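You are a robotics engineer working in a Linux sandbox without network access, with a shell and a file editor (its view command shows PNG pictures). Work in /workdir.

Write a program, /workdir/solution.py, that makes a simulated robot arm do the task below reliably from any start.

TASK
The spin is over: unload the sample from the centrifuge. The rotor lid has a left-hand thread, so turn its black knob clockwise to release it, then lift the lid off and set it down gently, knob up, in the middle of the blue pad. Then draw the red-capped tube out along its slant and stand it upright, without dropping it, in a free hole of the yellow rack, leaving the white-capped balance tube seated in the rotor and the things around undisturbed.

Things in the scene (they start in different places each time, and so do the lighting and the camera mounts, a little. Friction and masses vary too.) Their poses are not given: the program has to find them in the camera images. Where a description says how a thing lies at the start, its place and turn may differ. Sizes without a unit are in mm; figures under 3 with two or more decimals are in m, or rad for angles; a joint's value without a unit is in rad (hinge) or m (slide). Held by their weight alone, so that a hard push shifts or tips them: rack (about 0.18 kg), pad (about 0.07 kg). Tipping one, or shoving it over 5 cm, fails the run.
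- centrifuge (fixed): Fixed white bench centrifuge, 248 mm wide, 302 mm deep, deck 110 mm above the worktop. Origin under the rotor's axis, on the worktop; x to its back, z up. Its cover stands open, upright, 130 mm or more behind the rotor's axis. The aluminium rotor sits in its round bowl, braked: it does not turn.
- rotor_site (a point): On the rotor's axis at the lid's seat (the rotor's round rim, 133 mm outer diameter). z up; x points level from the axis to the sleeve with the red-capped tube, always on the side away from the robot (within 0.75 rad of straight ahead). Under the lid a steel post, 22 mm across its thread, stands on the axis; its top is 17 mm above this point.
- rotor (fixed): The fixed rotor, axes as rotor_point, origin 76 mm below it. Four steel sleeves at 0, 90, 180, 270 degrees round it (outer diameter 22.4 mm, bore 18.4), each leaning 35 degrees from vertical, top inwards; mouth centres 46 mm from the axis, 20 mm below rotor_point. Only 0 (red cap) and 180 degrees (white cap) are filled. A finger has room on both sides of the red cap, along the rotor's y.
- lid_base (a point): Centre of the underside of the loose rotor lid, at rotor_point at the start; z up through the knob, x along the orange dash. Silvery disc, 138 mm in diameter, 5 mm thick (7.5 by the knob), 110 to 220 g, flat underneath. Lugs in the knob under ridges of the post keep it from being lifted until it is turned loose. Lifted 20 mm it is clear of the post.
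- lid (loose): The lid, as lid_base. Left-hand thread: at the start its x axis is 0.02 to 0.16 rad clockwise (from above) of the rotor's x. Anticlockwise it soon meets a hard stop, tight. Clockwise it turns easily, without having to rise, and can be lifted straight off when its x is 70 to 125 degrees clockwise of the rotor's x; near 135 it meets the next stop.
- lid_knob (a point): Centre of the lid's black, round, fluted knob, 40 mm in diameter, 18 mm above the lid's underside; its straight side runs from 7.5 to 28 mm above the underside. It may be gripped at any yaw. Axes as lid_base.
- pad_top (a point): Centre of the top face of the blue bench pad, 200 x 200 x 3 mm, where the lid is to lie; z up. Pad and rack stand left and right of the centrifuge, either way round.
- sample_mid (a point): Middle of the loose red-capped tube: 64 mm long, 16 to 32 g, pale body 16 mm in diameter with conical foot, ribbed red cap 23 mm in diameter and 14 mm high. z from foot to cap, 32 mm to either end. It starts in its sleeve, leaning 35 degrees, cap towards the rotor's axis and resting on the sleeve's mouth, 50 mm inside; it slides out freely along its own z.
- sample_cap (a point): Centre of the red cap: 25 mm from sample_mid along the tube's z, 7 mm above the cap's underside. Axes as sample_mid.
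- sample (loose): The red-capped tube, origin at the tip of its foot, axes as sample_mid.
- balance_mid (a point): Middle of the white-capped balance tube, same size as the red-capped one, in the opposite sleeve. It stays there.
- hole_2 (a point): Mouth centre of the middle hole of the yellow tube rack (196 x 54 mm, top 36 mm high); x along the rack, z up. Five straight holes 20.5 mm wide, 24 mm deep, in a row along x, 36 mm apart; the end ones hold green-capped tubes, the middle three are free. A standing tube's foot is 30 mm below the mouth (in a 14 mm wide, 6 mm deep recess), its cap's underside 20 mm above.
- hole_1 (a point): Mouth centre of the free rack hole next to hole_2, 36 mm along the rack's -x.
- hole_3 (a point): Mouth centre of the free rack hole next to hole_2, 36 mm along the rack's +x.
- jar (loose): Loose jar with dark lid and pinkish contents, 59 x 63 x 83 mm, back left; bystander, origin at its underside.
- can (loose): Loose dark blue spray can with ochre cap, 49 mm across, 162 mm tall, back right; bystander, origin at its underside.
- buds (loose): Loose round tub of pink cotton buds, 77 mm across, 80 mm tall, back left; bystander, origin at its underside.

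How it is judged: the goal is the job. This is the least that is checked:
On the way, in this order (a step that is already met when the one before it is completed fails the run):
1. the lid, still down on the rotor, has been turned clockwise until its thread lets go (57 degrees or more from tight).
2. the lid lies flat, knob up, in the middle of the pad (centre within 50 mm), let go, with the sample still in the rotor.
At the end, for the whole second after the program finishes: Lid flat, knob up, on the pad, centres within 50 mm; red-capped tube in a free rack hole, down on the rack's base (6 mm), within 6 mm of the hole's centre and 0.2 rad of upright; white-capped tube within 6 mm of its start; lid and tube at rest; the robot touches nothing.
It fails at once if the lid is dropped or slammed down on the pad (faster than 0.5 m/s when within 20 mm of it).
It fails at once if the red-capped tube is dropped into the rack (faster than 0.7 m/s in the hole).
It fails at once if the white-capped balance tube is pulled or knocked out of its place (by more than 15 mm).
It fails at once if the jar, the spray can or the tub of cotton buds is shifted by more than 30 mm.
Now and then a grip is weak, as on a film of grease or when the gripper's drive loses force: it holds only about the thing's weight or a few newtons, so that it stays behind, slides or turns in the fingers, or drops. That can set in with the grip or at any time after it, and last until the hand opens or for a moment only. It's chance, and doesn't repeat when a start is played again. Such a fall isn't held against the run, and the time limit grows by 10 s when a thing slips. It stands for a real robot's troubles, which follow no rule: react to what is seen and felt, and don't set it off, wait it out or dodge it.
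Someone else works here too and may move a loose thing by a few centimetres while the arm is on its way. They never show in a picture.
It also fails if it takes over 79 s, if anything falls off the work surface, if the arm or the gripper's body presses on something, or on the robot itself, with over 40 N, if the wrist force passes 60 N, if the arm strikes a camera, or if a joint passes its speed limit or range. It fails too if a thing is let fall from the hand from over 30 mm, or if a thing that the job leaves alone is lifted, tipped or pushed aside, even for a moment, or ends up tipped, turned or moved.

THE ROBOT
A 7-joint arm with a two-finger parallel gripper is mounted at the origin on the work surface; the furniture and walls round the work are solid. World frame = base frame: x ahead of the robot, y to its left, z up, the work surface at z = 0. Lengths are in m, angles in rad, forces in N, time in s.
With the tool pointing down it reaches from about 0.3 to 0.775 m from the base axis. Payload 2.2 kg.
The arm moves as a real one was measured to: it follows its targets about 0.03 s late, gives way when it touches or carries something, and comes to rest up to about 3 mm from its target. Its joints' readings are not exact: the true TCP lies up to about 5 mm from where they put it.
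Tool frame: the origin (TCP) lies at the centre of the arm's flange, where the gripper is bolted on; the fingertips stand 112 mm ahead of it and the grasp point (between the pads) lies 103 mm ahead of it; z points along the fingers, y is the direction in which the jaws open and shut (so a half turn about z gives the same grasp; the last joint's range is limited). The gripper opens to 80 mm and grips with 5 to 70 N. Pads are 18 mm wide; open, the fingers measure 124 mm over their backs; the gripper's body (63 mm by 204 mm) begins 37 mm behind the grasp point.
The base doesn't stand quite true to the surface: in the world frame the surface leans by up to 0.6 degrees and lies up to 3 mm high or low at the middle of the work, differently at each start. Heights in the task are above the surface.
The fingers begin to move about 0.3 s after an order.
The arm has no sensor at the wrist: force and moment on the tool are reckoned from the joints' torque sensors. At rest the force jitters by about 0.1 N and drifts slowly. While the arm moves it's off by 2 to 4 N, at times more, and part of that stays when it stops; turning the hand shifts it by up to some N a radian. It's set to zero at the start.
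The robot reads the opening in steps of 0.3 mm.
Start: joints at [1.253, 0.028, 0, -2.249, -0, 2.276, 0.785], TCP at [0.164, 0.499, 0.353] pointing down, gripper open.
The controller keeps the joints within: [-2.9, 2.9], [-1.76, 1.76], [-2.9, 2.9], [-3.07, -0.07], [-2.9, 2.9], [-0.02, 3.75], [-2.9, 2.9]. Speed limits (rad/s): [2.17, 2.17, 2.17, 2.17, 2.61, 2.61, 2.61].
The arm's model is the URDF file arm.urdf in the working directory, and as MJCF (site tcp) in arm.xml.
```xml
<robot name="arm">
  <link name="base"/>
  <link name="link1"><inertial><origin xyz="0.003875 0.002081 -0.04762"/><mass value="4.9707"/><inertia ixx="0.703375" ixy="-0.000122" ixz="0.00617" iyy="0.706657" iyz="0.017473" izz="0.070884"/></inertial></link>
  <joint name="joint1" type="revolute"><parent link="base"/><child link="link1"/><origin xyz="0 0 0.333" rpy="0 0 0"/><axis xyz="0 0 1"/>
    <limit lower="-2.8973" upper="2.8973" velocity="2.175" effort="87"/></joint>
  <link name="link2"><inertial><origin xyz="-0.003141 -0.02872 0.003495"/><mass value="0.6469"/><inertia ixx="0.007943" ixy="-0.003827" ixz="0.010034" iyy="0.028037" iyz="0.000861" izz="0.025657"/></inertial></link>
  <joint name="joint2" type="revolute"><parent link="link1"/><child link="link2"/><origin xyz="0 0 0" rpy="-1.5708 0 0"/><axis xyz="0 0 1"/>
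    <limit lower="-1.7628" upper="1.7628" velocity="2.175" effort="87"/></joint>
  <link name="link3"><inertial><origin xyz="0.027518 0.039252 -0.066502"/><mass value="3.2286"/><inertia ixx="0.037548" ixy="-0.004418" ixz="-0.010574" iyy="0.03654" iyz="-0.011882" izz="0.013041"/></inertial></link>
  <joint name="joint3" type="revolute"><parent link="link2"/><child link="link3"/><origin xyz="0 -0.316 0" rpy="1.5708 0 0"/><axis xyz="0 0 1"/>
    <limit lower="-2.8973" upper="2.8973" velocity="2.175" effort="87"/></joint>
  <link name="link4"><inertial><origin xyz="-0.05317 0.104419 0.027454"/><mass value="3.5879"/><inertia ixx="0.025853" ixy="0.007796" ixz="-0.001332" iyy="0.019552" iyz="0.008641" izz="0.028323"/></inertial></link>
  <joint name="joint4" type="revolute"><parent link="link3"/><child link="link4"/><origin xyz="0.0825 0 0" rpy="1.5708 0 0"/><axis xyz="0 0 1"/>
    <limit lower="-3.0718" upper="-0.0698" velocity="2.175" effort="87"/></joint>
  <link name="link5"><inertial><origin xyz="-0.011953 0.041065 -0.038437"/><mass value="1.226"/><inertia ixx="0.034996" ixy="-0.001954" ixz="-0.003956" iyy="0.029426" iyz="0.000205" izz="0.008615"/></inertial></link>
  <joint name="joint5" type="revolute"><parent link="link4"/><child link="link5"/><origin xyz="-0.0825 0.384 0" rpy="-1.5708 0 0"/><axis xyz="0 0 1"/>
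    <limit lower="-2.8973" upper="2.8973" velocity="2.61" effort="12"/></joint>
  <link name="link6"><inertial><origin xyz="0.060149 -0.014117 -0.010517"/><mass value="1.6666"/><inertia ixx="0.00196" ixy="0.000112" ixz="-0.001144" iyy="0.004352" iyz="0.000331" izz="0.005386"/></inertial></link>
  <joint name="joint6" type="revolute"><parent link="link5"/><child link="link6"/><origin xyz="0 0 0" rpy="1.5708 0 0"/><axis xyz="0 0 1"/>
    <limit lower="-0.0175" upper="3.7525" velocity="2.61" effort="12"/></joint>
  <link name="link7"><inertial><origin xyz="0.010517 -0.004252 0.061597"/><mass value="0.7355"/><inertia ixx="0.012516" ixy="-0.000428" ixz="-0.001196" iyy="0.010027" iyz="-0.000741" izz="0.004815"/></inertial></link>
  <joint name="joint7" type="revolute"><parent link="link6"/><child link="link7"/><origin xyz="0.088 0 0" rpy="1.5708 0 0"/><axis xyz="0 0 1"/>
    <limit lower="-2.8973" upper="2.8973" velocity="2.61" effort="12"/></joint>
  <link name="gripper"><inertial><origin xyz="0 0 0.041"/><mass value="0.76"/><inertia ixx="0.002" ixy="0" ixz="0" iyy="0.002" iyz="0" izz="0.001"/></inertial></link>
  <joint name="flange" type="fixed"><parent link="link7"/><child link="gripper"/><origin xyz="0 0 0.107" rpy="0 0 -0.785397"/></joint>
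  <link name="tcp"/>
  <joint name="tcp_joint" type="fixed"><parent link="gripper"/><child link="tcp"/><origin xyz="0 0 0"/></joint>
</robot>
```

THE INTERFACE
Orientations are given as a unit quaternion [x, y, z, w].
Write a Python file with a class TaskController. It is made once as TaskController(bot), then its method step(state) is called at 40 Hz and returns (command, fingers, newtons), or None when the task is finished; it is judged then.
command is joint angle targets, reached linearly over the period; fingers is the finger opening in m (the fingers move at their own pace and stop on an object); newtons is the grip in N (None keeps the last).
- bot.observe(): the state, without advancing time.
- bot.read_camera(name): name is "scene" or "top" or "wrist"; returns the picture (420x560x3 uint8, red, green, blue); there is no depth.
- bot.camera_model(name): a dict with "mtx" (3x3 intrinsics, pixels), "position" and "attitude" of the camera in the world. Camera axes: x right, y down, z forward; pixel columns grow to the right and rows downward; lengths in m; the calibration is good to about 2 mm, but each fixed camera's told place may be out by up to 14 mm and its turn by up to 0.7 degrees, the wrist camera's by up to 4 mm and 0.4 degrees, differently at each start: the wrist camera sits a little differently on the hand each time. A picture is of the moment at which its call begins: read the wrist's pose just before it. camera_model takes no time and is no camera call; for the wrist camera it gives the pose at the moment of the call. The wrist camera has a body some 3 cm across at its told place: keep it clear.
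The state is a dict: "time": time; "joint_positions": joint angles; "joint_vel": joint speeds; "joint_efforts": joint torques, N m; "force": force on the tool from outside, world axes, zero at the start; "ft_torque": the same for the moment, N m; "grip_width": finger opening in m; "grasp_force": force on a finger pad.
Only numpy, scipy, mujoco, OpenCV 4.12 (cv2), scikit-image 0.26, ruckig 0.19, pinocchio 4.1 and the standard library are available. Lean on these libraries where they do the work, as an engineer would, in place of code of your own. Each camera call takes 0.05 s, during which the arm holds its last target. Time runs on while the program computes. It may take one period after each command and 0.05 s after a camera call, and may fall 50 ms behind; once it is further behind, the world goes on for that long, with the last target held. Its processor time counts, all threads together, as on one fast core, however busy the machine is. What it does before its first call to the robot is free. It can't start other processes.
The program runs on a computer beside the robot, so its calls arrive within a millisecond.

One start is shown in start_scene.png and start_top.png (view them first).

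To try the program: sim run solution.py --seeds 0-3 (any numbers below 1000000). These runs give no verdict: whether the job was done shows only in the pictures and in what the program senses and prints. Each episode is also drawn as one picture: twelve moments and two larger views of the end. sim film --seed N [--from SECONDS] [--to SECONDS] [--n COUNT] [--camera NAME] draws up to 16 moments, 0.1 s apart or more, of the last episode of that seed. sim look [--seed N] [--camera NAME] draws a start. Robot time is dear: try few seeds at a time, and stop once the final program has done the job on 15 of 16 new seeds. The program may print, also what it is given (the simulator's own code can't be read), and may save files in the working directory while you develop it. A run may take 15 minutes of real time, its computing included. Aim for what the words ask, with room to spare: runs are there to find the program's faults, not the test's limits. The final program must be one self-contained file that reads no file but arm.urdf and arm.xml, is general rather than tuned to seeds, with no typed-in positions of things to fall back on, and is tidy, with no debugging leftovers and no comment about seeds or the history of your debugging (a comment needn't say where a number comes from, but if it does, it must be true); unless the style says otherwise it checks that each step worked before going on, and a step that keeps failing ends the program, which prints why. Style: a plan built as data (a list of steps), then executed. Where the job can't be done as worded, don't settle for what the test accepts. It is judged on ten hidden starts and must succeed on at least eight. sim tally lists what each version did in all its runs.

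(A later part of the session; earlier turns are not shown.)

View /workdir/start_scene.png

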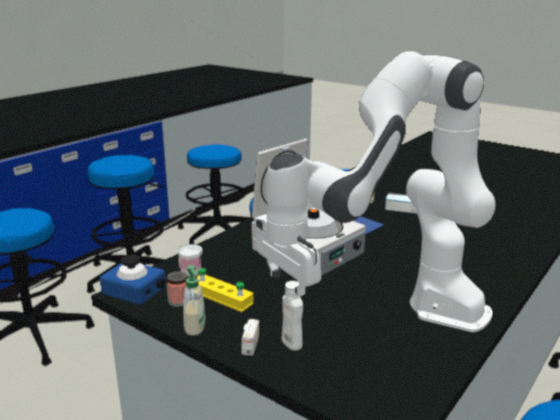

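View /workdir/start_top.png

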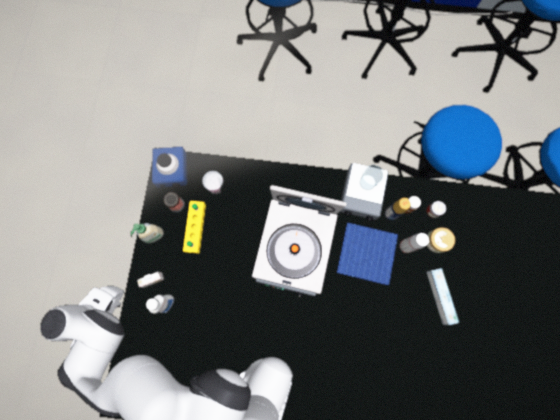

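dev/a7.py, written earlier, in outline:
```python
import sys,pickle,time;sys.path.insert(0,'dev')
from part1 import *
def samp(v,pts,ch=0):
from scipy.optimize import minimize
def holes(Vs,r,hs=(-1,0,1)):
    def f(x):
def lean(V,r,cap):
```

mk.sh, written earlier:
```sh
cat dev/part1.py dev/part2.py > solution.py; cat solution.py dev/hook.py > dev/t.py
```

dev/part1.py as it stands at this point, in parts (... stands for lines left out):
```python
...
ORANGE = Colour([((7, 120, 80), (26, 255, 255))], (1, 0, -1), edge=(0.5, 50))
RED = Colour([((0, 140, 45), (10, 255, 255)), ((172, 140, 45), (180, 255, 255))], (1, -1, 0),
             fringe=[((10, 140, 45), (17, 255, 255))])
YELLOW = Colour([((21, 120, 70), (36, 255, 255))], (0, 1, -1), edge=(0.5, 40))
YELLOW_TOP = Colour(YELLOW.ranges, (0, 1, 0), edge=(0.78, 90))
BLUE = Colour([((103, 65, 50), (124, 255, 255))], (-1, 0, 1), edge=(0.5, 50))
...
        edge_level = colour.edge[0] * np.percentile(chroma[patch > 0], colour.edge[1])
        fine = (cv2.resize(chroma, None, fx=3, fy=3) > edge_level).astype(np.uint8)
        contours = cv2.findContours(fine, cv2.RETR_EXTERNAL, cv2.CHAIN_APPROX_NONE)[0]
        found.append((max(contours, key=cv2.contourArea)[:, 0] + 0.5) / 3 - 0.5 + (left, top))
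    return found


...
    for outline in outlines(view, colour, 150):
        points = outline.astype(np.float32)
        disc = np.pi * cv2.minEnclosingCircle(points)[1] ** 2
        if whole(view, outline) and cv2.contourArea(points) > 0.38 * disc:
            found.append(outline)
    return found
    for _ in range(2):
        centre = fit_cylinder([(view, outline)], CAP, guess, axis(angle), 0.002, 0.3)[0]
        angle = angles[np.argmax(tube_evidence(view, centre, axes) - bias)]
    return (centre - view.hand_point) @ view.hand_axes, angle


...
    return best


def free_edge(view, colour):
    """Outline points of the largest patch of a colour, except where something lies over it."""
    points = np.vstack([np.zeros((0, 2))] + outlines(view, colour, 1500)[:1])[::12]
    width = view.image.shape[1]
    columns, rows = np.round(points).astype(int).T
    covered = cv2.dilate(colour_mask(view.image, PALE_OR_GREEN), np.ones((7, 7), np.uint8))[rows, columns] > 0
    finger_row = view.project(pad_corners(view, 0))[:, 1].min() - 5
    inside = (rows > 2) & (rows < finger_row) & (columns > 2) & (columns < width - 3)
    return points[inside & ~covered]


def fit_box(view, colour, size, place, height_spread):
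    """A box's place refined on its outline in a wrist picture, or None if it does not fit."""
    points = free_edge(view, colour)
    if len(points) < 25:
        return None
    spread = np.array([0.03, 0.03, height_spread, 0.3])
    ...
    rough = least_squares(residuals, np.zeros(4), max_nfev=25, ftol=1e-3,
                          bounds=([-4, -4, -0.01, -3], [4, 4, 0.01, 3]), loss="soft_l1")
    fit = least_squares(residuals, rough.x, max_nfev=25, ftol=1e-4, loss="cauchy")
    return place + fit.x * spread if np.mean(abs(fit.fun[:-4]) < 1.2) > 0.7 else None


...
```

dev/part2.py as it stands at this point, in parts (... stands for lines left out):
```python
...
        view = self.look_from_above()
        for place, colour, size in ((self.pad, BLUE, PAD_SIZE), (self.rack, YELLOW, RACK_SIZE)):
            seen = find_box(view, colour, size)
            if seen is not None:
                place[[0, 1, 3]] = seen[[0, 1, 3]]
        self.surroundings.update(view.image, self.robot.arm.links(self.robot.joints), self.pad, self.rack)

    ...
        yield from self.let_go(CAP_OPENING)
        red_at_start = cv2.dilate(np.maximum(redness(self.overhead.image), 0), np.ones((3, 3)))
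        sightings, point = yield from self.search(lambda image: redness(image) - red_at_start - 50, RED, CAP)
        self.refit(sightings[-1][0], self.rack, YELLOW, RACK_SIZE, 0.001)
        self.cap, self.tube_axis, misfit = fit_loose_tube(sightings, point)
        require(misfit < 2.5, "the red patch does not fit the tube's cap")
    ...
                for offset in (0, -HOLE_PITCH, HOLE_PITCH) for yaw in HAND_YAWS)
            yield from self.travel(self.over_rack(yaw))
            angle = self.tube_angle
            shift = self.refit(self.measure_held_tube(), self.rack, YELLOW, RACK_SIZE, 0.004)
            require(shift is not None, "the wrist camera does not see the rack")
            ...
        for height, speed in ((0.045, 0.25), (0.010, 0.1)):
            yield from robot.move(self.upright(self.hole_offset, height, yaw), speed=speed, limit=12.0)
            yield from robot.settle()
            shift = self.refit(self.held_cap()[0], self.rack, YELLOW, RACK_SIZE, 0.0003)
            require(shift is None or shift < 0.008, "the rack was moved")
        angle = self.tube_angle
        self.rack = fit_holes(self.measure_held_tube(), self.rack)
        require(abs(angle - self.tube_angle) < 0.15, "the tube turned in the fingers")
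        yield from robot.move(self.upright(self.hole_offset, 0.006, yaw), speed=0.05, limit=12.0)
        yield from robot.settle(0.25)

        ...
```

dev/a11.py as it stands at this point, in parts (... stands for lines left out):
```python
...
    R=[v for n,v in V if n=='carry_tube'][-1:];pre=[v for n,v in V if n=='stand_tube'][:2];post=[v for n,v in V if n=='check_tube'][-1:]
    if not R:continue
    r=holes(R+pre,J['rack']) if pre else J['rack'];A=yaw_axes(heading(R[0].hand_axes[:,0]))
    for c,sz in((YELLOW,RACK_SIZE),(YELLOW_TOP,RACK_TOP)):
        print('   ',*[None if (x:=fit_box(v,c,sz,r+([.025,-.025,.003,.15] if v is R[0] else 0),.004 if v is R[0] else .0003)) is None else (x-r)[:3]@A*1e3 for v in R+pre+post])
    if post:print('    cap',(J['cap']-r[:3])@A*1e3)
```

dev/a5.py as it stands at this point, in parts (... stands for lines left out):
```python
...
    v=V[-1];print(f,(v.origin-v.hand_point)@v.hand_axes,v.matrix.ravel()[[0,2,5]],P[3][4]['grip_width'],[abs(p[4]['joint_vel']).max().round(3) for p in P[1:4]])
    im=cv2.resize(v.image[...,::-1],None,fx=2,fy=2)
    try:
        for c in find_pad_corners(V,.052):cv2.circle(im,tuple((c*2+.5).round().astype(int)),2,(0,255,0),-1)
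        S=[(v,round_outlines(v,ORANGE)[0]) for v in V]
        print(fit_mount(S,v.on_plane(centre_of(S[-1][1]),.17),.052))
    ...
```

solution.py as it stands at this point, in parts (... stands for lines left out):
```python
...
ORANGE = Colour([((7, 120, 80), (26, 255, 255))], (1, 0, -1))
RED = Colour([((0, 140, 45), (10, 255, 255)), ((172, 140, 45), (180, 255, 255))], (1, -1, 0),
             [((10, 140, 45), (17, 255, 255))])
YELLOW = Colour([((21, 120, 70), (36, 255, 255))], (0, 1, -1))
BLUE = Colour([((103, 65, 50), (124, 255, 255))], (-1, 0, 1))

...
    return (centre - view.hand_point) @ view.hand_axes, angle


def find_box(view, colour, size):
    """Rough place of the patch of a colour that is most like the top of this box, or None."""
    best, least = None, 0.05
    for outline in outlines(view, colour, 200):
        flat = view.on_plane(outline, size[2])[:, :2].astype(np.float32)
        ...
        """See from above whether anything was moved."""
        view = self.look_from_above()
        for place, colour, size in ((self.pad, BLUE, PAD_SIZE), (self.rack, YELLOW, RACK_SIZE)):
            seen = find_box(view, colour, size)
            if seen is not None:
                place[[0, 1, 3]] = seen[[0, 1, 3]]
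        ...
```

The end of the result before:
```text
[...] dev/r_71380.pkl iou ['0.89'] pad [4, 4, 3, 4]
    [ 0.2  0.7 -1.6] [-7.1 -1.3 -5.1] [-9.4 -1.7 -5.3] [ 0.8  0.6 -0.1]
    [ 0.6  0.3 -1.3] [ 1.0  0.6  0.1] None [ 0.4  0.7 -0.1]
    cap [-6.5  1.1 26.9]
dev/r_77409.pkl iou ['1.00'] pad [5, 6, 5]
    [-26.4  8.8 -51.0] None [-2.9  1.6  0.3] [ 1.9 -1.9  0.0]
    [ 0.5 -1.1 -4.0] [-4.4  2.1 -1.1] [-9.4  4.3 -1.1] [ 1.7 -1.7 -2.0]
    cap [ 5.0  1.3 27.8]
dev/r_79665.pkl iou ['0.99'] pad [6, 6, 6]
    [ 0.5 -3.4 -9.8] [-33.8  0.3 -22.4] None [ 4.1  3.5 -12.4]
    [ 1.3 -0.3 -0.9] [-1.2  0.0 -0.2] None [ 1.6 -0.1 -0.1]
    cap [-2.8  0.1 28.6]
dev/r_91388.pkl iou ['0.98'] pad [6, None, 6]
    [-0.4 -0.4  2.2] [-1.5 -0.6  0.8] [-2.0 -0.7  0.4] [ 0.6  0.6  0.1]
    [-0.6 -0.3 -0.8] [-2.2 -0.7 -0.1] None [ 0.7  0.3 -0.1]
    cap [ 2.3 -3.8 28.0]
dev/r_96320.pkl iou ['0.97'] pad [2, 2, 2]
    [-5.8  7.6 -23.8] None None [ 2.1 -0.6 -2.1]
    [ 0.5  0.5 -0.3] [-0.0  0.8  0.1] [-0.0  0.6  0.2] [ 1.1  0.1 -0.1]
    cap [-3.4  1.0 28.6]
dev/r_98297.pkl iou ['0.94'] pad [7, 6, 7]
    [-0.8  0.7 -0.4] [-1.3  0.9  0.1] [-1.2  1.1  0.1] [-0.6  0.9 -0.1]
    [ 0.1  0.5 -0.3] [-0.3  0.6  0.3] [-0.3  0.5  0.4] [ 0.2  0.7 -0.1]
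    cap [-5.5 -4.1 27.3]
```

```bash
cd /workdir; cat > dev/a12.py <<'E'
from a7 import *
o=[]
for f,n,k in(('02251','carry_tube',0),('21137','stand_tube',1),('71380','stand_tube',1),('91388','stand_tube',1),('77409','stand_tube',1),('77409','carry_tube',-1)):
    P,L,J=pickle.load(open(f'dev/r_{f}.pkl','rb'));v=[View(p[2],*p[3]) for p in P if p[1]=='wrist' and p[0]==n][k];im=v.image[...,::-1].copy()
    for p in free_edge(v,YELLOW_TOP):cv2.circle(im,tuple(p.round().astype(int)),1,(255,0,255),-1)
    o.append(im)
cv2.imwrite('m.png',np.vstack([np.hstack(o[:3]),np.hstack(o[3:])]))
E
python3 dev/a12.py
```

View /workdir/m.png

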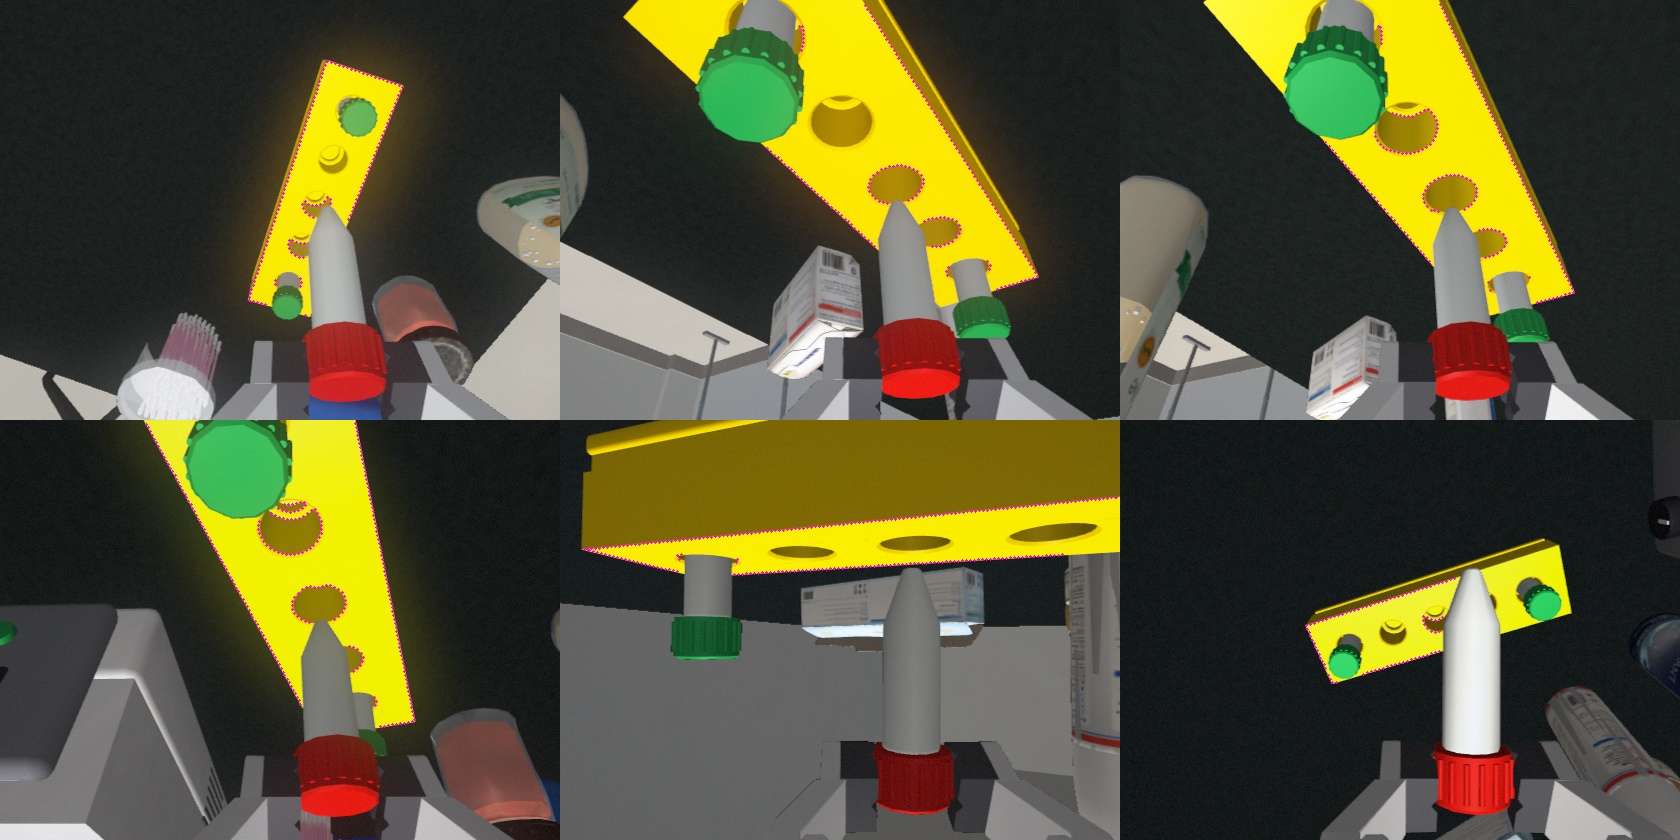

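```bash
cd /workdir; python3 - <<'E'
def rep(a,b):
    global s
    assert a in s,a
    s=s.replace(a,b)
s=open('dev/part1.py').read()
rep('''        found.append((max(contours, key=cv2.contourArea)[:, 0] + 0.5) / 3 - 0.5 + (left, top))
''','''        areas = [cv2.contourArea(contour) for contour in contours]
        pieces = [contour[:, 0] for contour, size in zip(contours, areas) if size >= 0.2 * max(areas)]
        if pieces:
            found.append((np.vstack(pieces) + 0.5) / 3 - 0.5 + (left, top))
''')
rep("cv2.contourArea(points) > 0.38","cv2.contourArea(cv2.convexHull(points)) > 0.38")
a=s.index('def free_edge');b=s.index('def fit_box')
s=s[:a]+'''def free_edge(view, colour):
    """Points on the outer edge of the largest patch of a colour, except where something lies over it."""
    found = outlines(view, colour, 1500)
    if not found:
        return np.zeros((0, 2))
    hull = cv2.convexHull(found[0].astype(np.float32))
    points = np.array([point for point in found[0][::12] if cv2.pointPolygonTest(hull, point, True) < 2])
    columns, rows = np.round(points).astype(int).T
    covered = cv2.dilate(colour_mask(view.image, PALE_OR_GREEN), np.ones((7, 7), np.uint8))[rows, columns] > 0
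    finger_row = view.project(pad_corners(view, 0))[:, 1].min() - 5
    inside = (rows > 2) & (rows < finger_row) & (columns > 2) & (columns < view.image.shape[1] - 3)
    return points[inside & ~covered]


'''+s[b:]
rep("(0, 1, -1), edge=(0.5, 40))","(0, 1, -1))")
rep("    return place + fit.x * spread if np.mean(abs(fit.fun[:-4]) < 1.2) > 0.7 else None","    fits = np.mean(abs(fit.fun[:-4]) < 1.2) > 0.7 and abs(fit.x[2] * height_spread) < 0.016\n    return place + fit.x * spread if fits else None")
rep("return (centre - view.hand_point) @ view.hand_axes, angle","return (centre - view.hand_point) @ view.hand_axes * [1, 0, 1], angle")
open('dev/part1.py','w').write(s)
s=open('dev/part2.py').read()
rep('''            shift = self.refit(self.held_cap()[0], self.rack, YELLOW, RACK_SIZE, 0.0003)
            require(shift is None or shift < 0.008, "the rack was moved")
        angle = self.tube_angle
        self.rack = fit_holes(self.measure_held_tube(), self.rack)
        require(abs(angle - self.tube_angle) < 0.15, "the tube turned in the fingers")
''','''            seen = fit_box(self.held_cap()[0], YELLOW_TOP, RACK_TOP, self.rack, 0.002)
            require(seen is None or np.linalg.norm(seen[:2] - self.rack[:2]) < 0.008, "the rack was moved")
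        angle = self.tube_angle
        view = self.measure_held_tube()
        require(abs(angle - self.tube_angle) < 0.15, "the tube turned in the fingers")
        if self.tube_angle < 0.75:  # beyond that the camera sees the holes almost edge on
            self.rack = fit_holes(view, self.rack)
''')
import re
s=re.sub(r"self.rack, YELLOW, RACK_SIZE, 0",r"self.rack, YELLOW_TOP, RACK_TOP, 0",s)
rep('''            if seen is not None:
                place[[0, 1, 3]]''','''            if seen is not None and np.linalg.norm(seen[:2] - place[:2]) > 0.01:
                place[[0, 1, 3]]''')
open('dev/part2.py','w').write(s)
E
sh dev/mk.sh; sed -i 's/((YELLOW,RACK_SIZE),(YELLOW_TOP,RACK_TOP))/((YELLOW_TOP,RACK_TOP),)/; s/else .0003/else .002/' dev/a11.py; python3 dev/a11.py | grep -v cap; python3 dev/a8.py | cut -c1-60 | grep -c MISS; sed -i 's/for c in find_pad_corners(V,.052)/for c in np.vstack(find_pad_corners(V,.052))/; /^part1.least_squares=L/s/.*/o=[]/' dev/a5.py; python3 dev/a5.py dev/r_*.pkl | grep -v pkl
```

```text
dev/r_02251.pkl iou ['0.95'] pad [4, 4, 5]
    [-33.5  2.6 -0.7]
dev/r_08465.pkl iou ['0.98', '0.97'] pad [3, 3, 3]
    [-0.5 -0.2 -1.4] [-2.0 -0.7 -0.1] [-0.8 -0.3  0.2] [-0.5 -0.3 -1.2]
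dev/r_21137.pkl iou ['0.97'] pad [15, 4, 25, 5]
    [ 0.6  0.5 -0.9] [-0.1  0.4  0.1] [ 0.0  0.4  0.3] [ 0.5  0.7 -1.2]
dev/r_27596.pkl iou ['0.98'] pad [1, 2, 0]
    [ 0.7 -1.0 -0.5] [-0.7  0.3  0.1] [-1.7  1.4 -0.9] [ 0.9 -1.2 -0.9]
dev/r_28721.pkl iou ['0.99', '0.42', '1.00'] pad [3, 4, 3, 4]
    [ 0.2 -0.3 -0.6] [-0.8 -0.0  0.4] [-0.1 -0.2  0.6] [ 0.1  0.1 -0.8]
dev/r_44127.pkl iou ['1.00', '1.00', '1.00'] pad []
dev/r_44776.pkl iou ['0.98'] pad [7, 6, 7]
    [-0.1  0.3 -0.3] [-0.5  0.1  0.4] [-0.4 -0.1  0.4] [ 1.1  0.2 -0.9]
dev/r_47520.pkl iou ['0.99'] pad [6, 6, 5, 7]
    [ 0.3  0.2 -0.7] [-0.4  0.3  0.1] [-0.5  0.1  0.2] [ 0.4  0.2 -0.9]
dev/r_66309.pkl iou ['0.96'] pad [0, 0, 0]
    [ 1.2 -1.6 -0.3] [-0.2 -0.3  0.2] [-0.2 -0.3  0.3] [ 0.9 -1.1 -0.6]
dev/r_71380.pkl iou ['0.89'] pad [4, 4, 3, 4]
    [ 0.6  0.3 -1.3] [ 1.3  0.7  0.4] [ 1.4  0.7  0.3] [ 0.5  0.6 -0.7]
dev/r_77409.pkl iou ['1.00'] pad [5, 6, 5]
    [ 1.6 -2.0 -1.3] [-4.7  2.2 -1.2] [-9.5  4.4 -1.2] [ 1.7 -1.7 -2.2]
dev/r_79665.pkl iou ['0.99'] pad [6, 6, 6]
    [ 1.3 -0.3 -0.8] [-1.8  0.1 -0.6] [-1.9 -0.0 -0.4] [ 1.6  0.0 -0.6]
dev/r_91388.pkl iou ['0.98'] pad [6, None, 6]
    [-0.6 -0.3 -0.6] [-2.5 -0.7 -0.2] [-2.6 -0.8 -0.1] [ 0.6  0.5 -0.5]
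dev/r_96320.pkl iou ['0.97'] pad [2, 2, 2]
    [ 0.5  0.5 -0.3] [ 0.0  0.7  0.3] [ 0.0  0.5  0.4] [ 1.1  0.0 -0.8]
dev/r_98297.pkl iou ['0.94'] pad [7, 6, 7]
    [ 0.1  0.5 -0.3] [-0.3  0.6  0.4] [-0.1  0.3  0.7] [ 0.1  0.7 -0.4]
0
[ 0.003  -0.0009  0.0045  0.0008 -0.002  -0.0027]
[ 0.0026 -0.0043  0.003   0.0031  0.0001 -0.0042]
[ 0.0012 -0.0043  0.0054  0.0004 -0.0013 -0.0038]
[ 0.0006 -0.0038  0.006   0.0039  0.0021  0.    ]
[ 0.0018 -0.0008  0.0042  0.0027 -0.0009 -0.0053]
[ 0.0004 -0.0029  0.0047  0.0042  0.0025 -0.001 ]
[ 0.0036 -0.002   0.0039  0.0021 -0.0005 -0.0053]
[ 0.0024  0.0004  0.0042  0.0024  0.0004 -0.0013]
[ 0.0001 -0.006   0.0038  0.0027  0.0016  0.0015]
[-0.0002 -0.0015 -0.      0.0015 -0.0005 -0.0021]
[ 0.0042 -0.0028  0.0028  0.0022 -0.0011 -0.0041]
[-0.0017 -0.0035  0.0014  0.0027  0.0003 -0.0045]
[ 0.0003 -0.0026  0.0004  0.0034  0.0016  0.0003]
[-0.0002  0.0012  0.0057  0.0045  0.0011 -0.0027]
[ 0.0025 -0.0025  0.0045  0.0023  0.0006  0.0006]
[ 0.0029 -0.0042  0.0042  0.0041  0.0035  0.0008]
```

```bash
cd /workdir; python3 - <<'E'
def rep(a,b):
    global s
    assert a in s,a
    s=s.replace(a,b)
s=open('dev/part1.py').read()
rep("def find_box(view, colour, size):","def find_box(view, colour, size, tolerance=0.06):")
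rep("best, least = None, 0.05","best, least = None, tolerance")
open('dev/part1.py','w').write(s)
s=open('dev/part2.py').read()
rep("seen = find_box(view, colour, size)","seen = find_box(view, colour, size, tolerance=0.022)")
rep('''            require(seen is None or np.linalg.norm(seen[:2] - self.rack[:2]) < 0.008, "the rack was moved")''','''            tolerance = 0.008 / np.cos(self.tube_angle)  # a flatter view is less exact
            require(seen is None or np.linalg.norm(seen[:2] - self.rack[:2]) < tolerance, "the rack was moved")''')
open('dev/part2.py','w').write(s)
E
sh dev/mk.sh; python3 - <<'E'
import pickle,glob
from solution import *
np.set_printoptions(precision=4,suppress=True)
P,L,J=pickle.load(open('dev/r_02251.pkl','rb'));print(J['rack'])
for p in P:
    if p[:2]==('carry_tube','wrist'):v=View(p[2],*p[3]);print(v.hand_point-.02*v.hand_axes[:,0],fit_box(v,YELLOW_TOP,RACK_TOP,J['rack'],.004))
for f in glob.glob('dev/r_*.pkl'):
    P,L,J=pickle.load(open(f,'rb'))
    for p in P:
        if p[0]=='check_lid':
            v=View(p[2],*p[3]);m=J['pad'][:3]+SPOT_HEIGHT*UP;o=outline_near(v,ORANGE,SPOT,m,.07);print(round(abs(silhouette_error(v,o,SPOT,v.on_plane(centre_of(o),m[2]),UP)).max(),1),end=' ')
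E
echo; sed -n '/^class Robot/,$p' solution.py | head -330; awk 'length>120' solution.py | wc -l
```

```text
[0.5056 0.3297 0.036  0.1398]
[0.5358 0.3328 0.2352] [0.537  0.342  0.0351 0.1584]
[0.5065 0.3285 0.235 ] [0.5368 0.3422 0.0353 0.1586]
[0.5067 0.3286 0.2351] [0.5368 0.3422 0.0352 0.1586]
0.7 0.7 0.7 0.9 0.6 0.7 0.7 0.6 0.7 0.9 0.7 0.6 0.7 0.6 
class Robot:
    """Moves, grips and pictures. Methods that take time yield once per control period."""

    def __init__(self, bot):
        self.bot, self.arm = bot, Arm()
        self.state = bot.observe()
        self.joints = np.array(self.state["joint_positions"])
        point, axes = self.arm.forward(self.joints)
        self.pose = hand_pose(point, heading(axes[:, 0]))
        self.trim = np.zeros(7)
        self.mount = np.zeros(6)
        self.opening, self.grip_force = 0.08, LID_GRIP
        self.held_width = None
        self.last_held_at = None

    def command(self):
        return self.joints + self.trim, self.opening, self.grip_force

    def hand(self):
        """The measured grasp point and tool axes."""
        return self.arm.forward(self.bot.observe()["joint_positions"])

    def look(self, camera="wrist"):
        hand, model = self.hand(), self.bot.camera_model(camera)
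        view = View(self.bot.read_camera(camera), np.array(model["mtx"]), np.array(model["position"]),
                    Rotation.from_quat(model["attitude"]).as_matrix(), *hand)
        return view.remounted(self.mount) if camera == "wrist" else view

    def holding(self):
        return self.held_width is not None and self.state["grip_width"] > 0.6 * self.held_width

    def wait(self, seconds):
        for _ in range(round(seconds / PERIOD)):
            yield

    def take_up(self, lag, gain):
        """Trim the targets against the arm's sag and friction."""
        self.trim = np.clip(self.trim + gain * lag, -0.008, 0.008)

    def settle(self, seconds=0.35):
        yield from self.wait(0.075)
        for _ in self.wait(seconds - 0.075):
            self.take_up(self.joints - self.state["joint_positions"], 0.15)
            yield

    def relax(self):
        """Stop pressing: make the place where the hand is its target."""
        self.pose = np.r_[self.hand()[0], self.pose[3:]]
        self.joints, self.trim = self.arm.inverse(self.pose, self.joints), np.zeros(7)
        yield from self.wait(0.1)

    def feel(self, poses, speed, stop):
        """Move through the poses until stop(change of force) holds; returns whether it did."""
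        rest = np.array(self.state["force"])
        recent = deque([self.joints], maxlen=3)
        for self.joints, self.pose in self.arm.trajectory(self.joints, rounded_path([self.pose, *poses]), speed):
            yield
            recent.append(self.joints)
            if speed <= CREEP:
                self.take_up(recent[0] - self.state["joint_positions"], 0.06)
            if self.holding():
                self.last_held_at = self.pose[:3]
            if stop(self.state["force"] - rest):
                yield from self.relax()
                return True
        return False

    def move(self, *poses, speed=0.45, limit=25.0):
        blocked = yield from self.feel(poses, speed, lambda force: np.linalg.norm(force) > limit)
        require(not blocked, "the hand met resistance")

    def lower(self, height, push):
        """Creep straight down until something pushes back; returns whether it did."""
        return (yield from self.feel([at_height(self.pose, height)], CREEP, lambda force: force[2] > push))

    def rise(self, height):
        if self.pose[2] < height - 0.002:
            yield from self.move(at_height(self.pose, height), speed=0.3)

    def open_to(self, opening):
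        self.opening, self.held_width = opening, None
        for _ in self.wait(1.6):
            if abs(self.state["grip_width"] - opening) < 0.0015:
                return
            yield
        raise StepFailed("the fingers do not reach their opening")

    def grip(self, width, force):
        self.opening, self.grip_force = 0.0, force
        widths = []
        for _ in self.wait(1.6):
            yield
            widths.append(self.state["grip_width"])
            if len(widths) > 20 and np.ptp(widths[-6:]) < 0.0004:
                break
        require(abs(widths[-1] - width) < 0.005, f"the fingers closed to {1000 * widths[-1]:.0f} mm")
        self.held_width, self.last_held_at = widths[-1], self.pose[:3]


# ---------------------------------------------------------------- the job

class Job:
    """The steps of the plan, and what they have found out."""

    def __init__(self, robot):
        self.robot = robot
        self.overhead = self.surroundings = None
        self.pad = self.rack = self.rotor = None
        self.spot, self.lid_axis, self.lid_touched = None, UP, False
        self.locked_heading = self.lid_heading = None
        self.cap, self.tube_axis, self.tube_touched = None, None, False
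        self.sleeve_heading = self.cap_in_hand = self.tube_angle = None
        self.hole_offset = None

    def survey(self):
        yield
        view = self.overhead = self.robot.look("top")
        self.pad, self.rack = find_box(view, BLUE, PAD_SIZE), find_box(view, YELLOW, RACK_SIZE)
        self.spot = strongest_point(view, knob_likeness(view.image), KNOB_VIEW_HEIGHT)
        for name, place in (("pad", self.pad), ("rack", self.rack), ("knob", self.spot)):
            require(place is not None, f"the overhead camera does not see the {name}")

    def measure_rotor(self):
        """Calibrate the wrist camera on the closed lid, and the overhead one against it."""
        robot, sightings, spot = self.robot, [], self.spot
        robot.opening, robot.mount = 0.052, np.zeros(6)
        yield from robot.rise(TRAVEL_HEIGHT + 0.025)
        for offset, yaw in (((-0.03, 0, 0.075), 2.5), ((-0.01, 0, 0.05), 0.9), ((0, 0.018, 0.026), 1.1)):
            yield from robot.move(hand_pose(spot + offset, yaw))
            yield from robot.wait(0.25)
            view = robot.look()
            outline = outline_near(view, ORANGE, SPOT, spot, 0.07)
            require(outline is not None, "the wrist camera does not see the knob")
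            sightings.append((view, outline))
            spot = view.on_plane(centre_of(outline), KNOB_VIEW_HEIGHT)
        robot.mount = fit_mount(sightings, spot, robot.opening)
        sightings = [(view.remounted(robot.mount), outline) for view, outline in sightings]
        spot = fit_cylinder(sightings, SPOT, spot, UP, 0.02, 0.002)[0]
        self.lid_heading = self.locked_heading = dash_heading(sightings[1][0], spot)
        require(self.lid_heading is not None, "the lid's dash is not seen")
        self.sleeve_heading = self.locked_heading + SLEEVE_FROM_DASH

        correction = spot - self.overhead.on_plane(self.overhead.project(self.spot), spot[2])
        self.overhead = self.overhead._replace(origin=self.overhead.origin + correction)
        self.pad[:3] += correction
        self.rack[:3] += correction
        self.spot, self.rotor = spot, spot - SPOT_HEIGHT * UP
        self.surroundings = Surroundings(self.overhead, self.rotor)
        self.surroundings.update(self.overhead.image, np.zeros((0, 3)), self.pad, self.rack)

    # Getting about, and finding things again.

    def look_from_above(self):
        return self.overhead._replace(image=self.robot.look("top").image)

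    def review(self):
        """See from above whether anything was moved."""
        view = self.look_from_above()
        for place, colour, size in ((self.pad, BLUE, PAD_SIZE), (self.rack, YELLOW, RACK_SIZE)):
            seen = find_box(view, colour, size, tolerance=0.022)
            if seen is not None and np.linalg.norm(seen[:2] - place[:2]) > 0.01:
                place[[0, 1, 3]] = seen[[0, 1, 3]]
        self.surroundings.update(view.image, self.robot.arm.links(self.robot.joints), self.pad, self.rack)

    def travel(self, goal):
        """Go to a pose at about the same height; in front of the cover if the straight way is tight."""
        robot, route = self.robot, [goal]
        at_ends = np.minimum(self.surroundings.clearances([robot.pose, goal]), 0.025)
        if (self.surroundings.clearances(np.linspace(robot.pose, goal, 25)) < at_ends - 0.003).any():
            route = [self.surroundings.before_cover(pose) for pose in (robot.pose, goal)] + route
        yield from robot.move(*route)
        yield from robot.wait(0.25)

    def roomiest(self, options):
        """Of (choice, poses, cost) options, the reachable choice that leaves the hand most room."""
        ranked = []
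        for choice, poses, cost in options:
            way_in = np.linspace(self.surroundings.before_cover(poses[-1]), poses[-1], 4, endpoint=False)
            room = np.minimum(self.surroundings.clearances([*poses, *way_in]), 0.03)
            if room.min() > -0.01:
                ranked.append((cost - room.min() - room.mean(), choice, poses))
        for _, choice, poses in sorted(ranked, key=lambda entry: entry[0]):
            if all(self.robot.arm.reaches(pose) for pose in poses):
                return choice
        raise StepFailed("the hand has no room there, or cannot reach")

    def way_down(self, poses, costs=None):
        """The best of several poses to come down to from the height of travel."""
        if costs is None:
            costs = [0.003 * abs(pose[3] - self.robot.pose[3]) for pose in poses]
        return self.roomiest((pose, shaft(pose), cost) for pose, cost in zip(poses, costs))

    def refit(self, view, place, colour, size, height_spread):
        """Correct a place from a wrist picture; returns by how much, or None if it is not seen."""
        seen = fit_box(view, colour, size, place, height_spread)
        if seen is None:
            return None
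        shift = np.linalg.norm(seen[:2] - place[:2])
        place[:] = seen
        return shift

    def sight(self, colour, shape, point, reach):
        view = self.robot.look()
        outline = outline_near(view, colour, shape, point, reach)
        require(outline is not None, "the wrist camera does not see it where it should be")
        return view, outline

    def let_go(self, opening):
        robot = self.robot
        yield from robot.open_to(opening)
        if robot.pose[2] < TRAVEL_HEIGHT - 0.03:
            yield from robot.move(backed(robot.pose, 0.025), speed=0.1)

    def glimpse(self, score, colour, shape):
        """Rough place of a lost thing: under the hand, or else from above, moving aside if need be."""
        robot = self.robot
        yield from robot.rise(TRAVEL_HEIGHT)
        view = robot.look()
        outline = outline_near(view, colour, shape, robot.last_held_at, 0.05)
        if outline is not None:
            return view.by_size(outline, shape)
        away = -np.copysign(1, robot.last_held_at[1] - self.rotor[1] - 0.06)
        for side in (None, away, -away):
            if side is not None:
                yield from self.travel(hand_pose(0.42 * level(side) + (TRAVEL_HEIGHT + 0.015) * UP, side))
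            view = self.look_from_above()
            point = strongest_point(view, score(view.image), DECK_SIZE[2] * 0.75)
            if point is not None:
                return point
        raise StepFailed("the cameras cannot find it")

    def search(self, score, colour, shape):
        """Find a lost thing and take two wrist pictures of it from different sides."""
        point = yield from self.glimpse(score, colour, shape)
        sightings, yaws = [], HAND_YAWS
        for reach in (0.12, 0.05):
            pose = self.way_down([at_height(hand_pose(point - back * level(yaw), yaw), TRAVEL_HEIGHT)
                                  for yaw in yaws for back in (0.0, 0.04, 0.08)])
            yield from self.travel(pose)
            view, outline = self.sight(colour, shape, point, reach)
            sightings.append((view, outline))
            point, yaws = view.by_size(outline, shape), yaws[abs(wrap(yaws - pose[3])) > 1.4]
        return sightings, point

    # The lid.

    def lid_is_lost(self):
        return self.lid_touched

    def lid_is_seated(self):
        return np.linalg.norm(self.spot - SPOT_HEIGHT * UP - self.rotor) < 0.008

    def lid_is_locked(self):
        return self.lid_is_seated() and abs(self.turn_to_go()) > 0.15

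    def turn_to_go(self):
        return wrap(self.lid_heading - self.locked_heading + RELEASE_TURN)

    def find_lid(self):
        yield from self.let_go(KNOB_OPENING)
        sightings, point = yield from self.search(knob_likeness, ORANGE, SPOT)
        self.spot, axis, misfit = fit_cylinder(sightings, SPOT, point, UP, 0.03, 0.5)
        require(misfit < 1.5 and axis[2] > 0.7, "the lid does not lie knob up")
        self.lid_axis = UP if axis[2] > 0.996 or self.lid_is_seated() else axis
        if self.lid_is_seated():
            headings = [dash_heading(view, self.spot) for view, _ in sightings]
            self.lid_heading = next((angle for angle in headings if angle is not None), None)
            require(self.lid_heading is not None, "the lid's dash is not seen")

    def grip_knob(self):
        robot = self.robot
        grasp = self.spot - (SPOT_HEIGHT - KNOB_GRIP_HEIGHT) * self.lid_axis
        if self.lid_is_seated():
            pose = hand_pose(grasp, self.locked_heading + wrap(self.lid_heading - self.locked_heading) + DASH_IN_VIEW)
        else:
            pose = self.way_down([hand_along(grasp, self.lid_axis, yaw) for yaw in HAND_YAWS])
        robot.opening, robot.last_held_at, self.lid_touched = KNOB_OPENING, grasp, True
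        above = backed(pose, 0.032)
        yield from robot.move(at_height(above, max(above[2], robot.pose[2])), above, speed=0.25)
        yield from robot.open_to(KNOB_OPENING)
        yield from robot.wait(0.2)
        sighting = self.sight(ORANGE, SPOT, self.spot, 0.06)
        shift = fit_cylinder([sighting], SPOT, self.spot, self.lid_axis, [0.02, 0.02, 0.0003], 0.002)[0] - self.spot
        yield from robot.move(shifted(above, shift), shifted(pose, shift), speed=0.1, limit=12.0)
        yield from robot.settle(0.25)
        yield from robot.grip(KNOB_WIDTH, LID_GRIP)

    def unscrew(self):
        robot = self.robot
        yield from robot.move(robot.pose - [0, 0, 0, self.turn_to_go(), 0, 0])
        yield from robot.wait(0.1)
        self.lid_heading = dash_heading(robot.look(), self.spot)
        require(self.lid_heading is not None and not self.lid_is_locked(), "the lid did not turn with the hand")

    def lift_lid(self):
        """Lift a little and see that the lid comes along."""
        robot = self.robot
        before = held_lid_marks(robot.look())
        yield from robot.move(shifted(robot.pose, 0.008 * UP), speed=0.04, limit=15.0)
        after = held_lid_marks(robot.look())
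        require(robot.holding() and (before & after).sum() >= 0.5 * (before | after).sum(),
                "the lid slid in the fingers")

    def lid_travel_height(self):
        return self.rotor[2] + POST_TOP + KNOB_GRIP_HEIGHT + 0.015

    def carry_lid(self):
        robot = self.robot
        yield from robot.rise(self.lid_travel_height())
        require(robot.holding(), "the lid slipped out")
        self.review()
        for _ in range(3):
            down = self.way_down([hand_pose(self.pad[:3] + KNOB_GRIP_HEIGHT * UP, yaw) for yaw in HAND_YAWS])
            yield from self.travel(at_height(down, self.lid_travel_height()))
            require(robot.holding(), "the lid slipped out")
            shift = self.refit(robot.look(), self.pad, BLUE, PAD_SIZE, 0.001)
            require(shift is not None, "the wrist camera does not see the pad")
            if shift < 0.012:
                return
        raise StepFailed("the pad keeps moving")

    def lay_lid(self):
        robot = self.robot
        rest = self.pad[2] + KNOB_GRIP_HEIGHT
        yield from robot.move(hand_pose([*self.pad[:2], rest + 0.025], robot.pose[3]), speed=0.25, limit=15.0)
        yield from robot.wait(0.15)
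        require(robot.holding(), "the lid slipped out")
        shift = self.refit(robot.look(), self.pad, BLUE, PAD_SIZE, 0.001)
        require(shift is None or shift < 0.015, "the pad was moved")
        touched = yield from robot.lower(rest - 0.009, 4.5)
1
```

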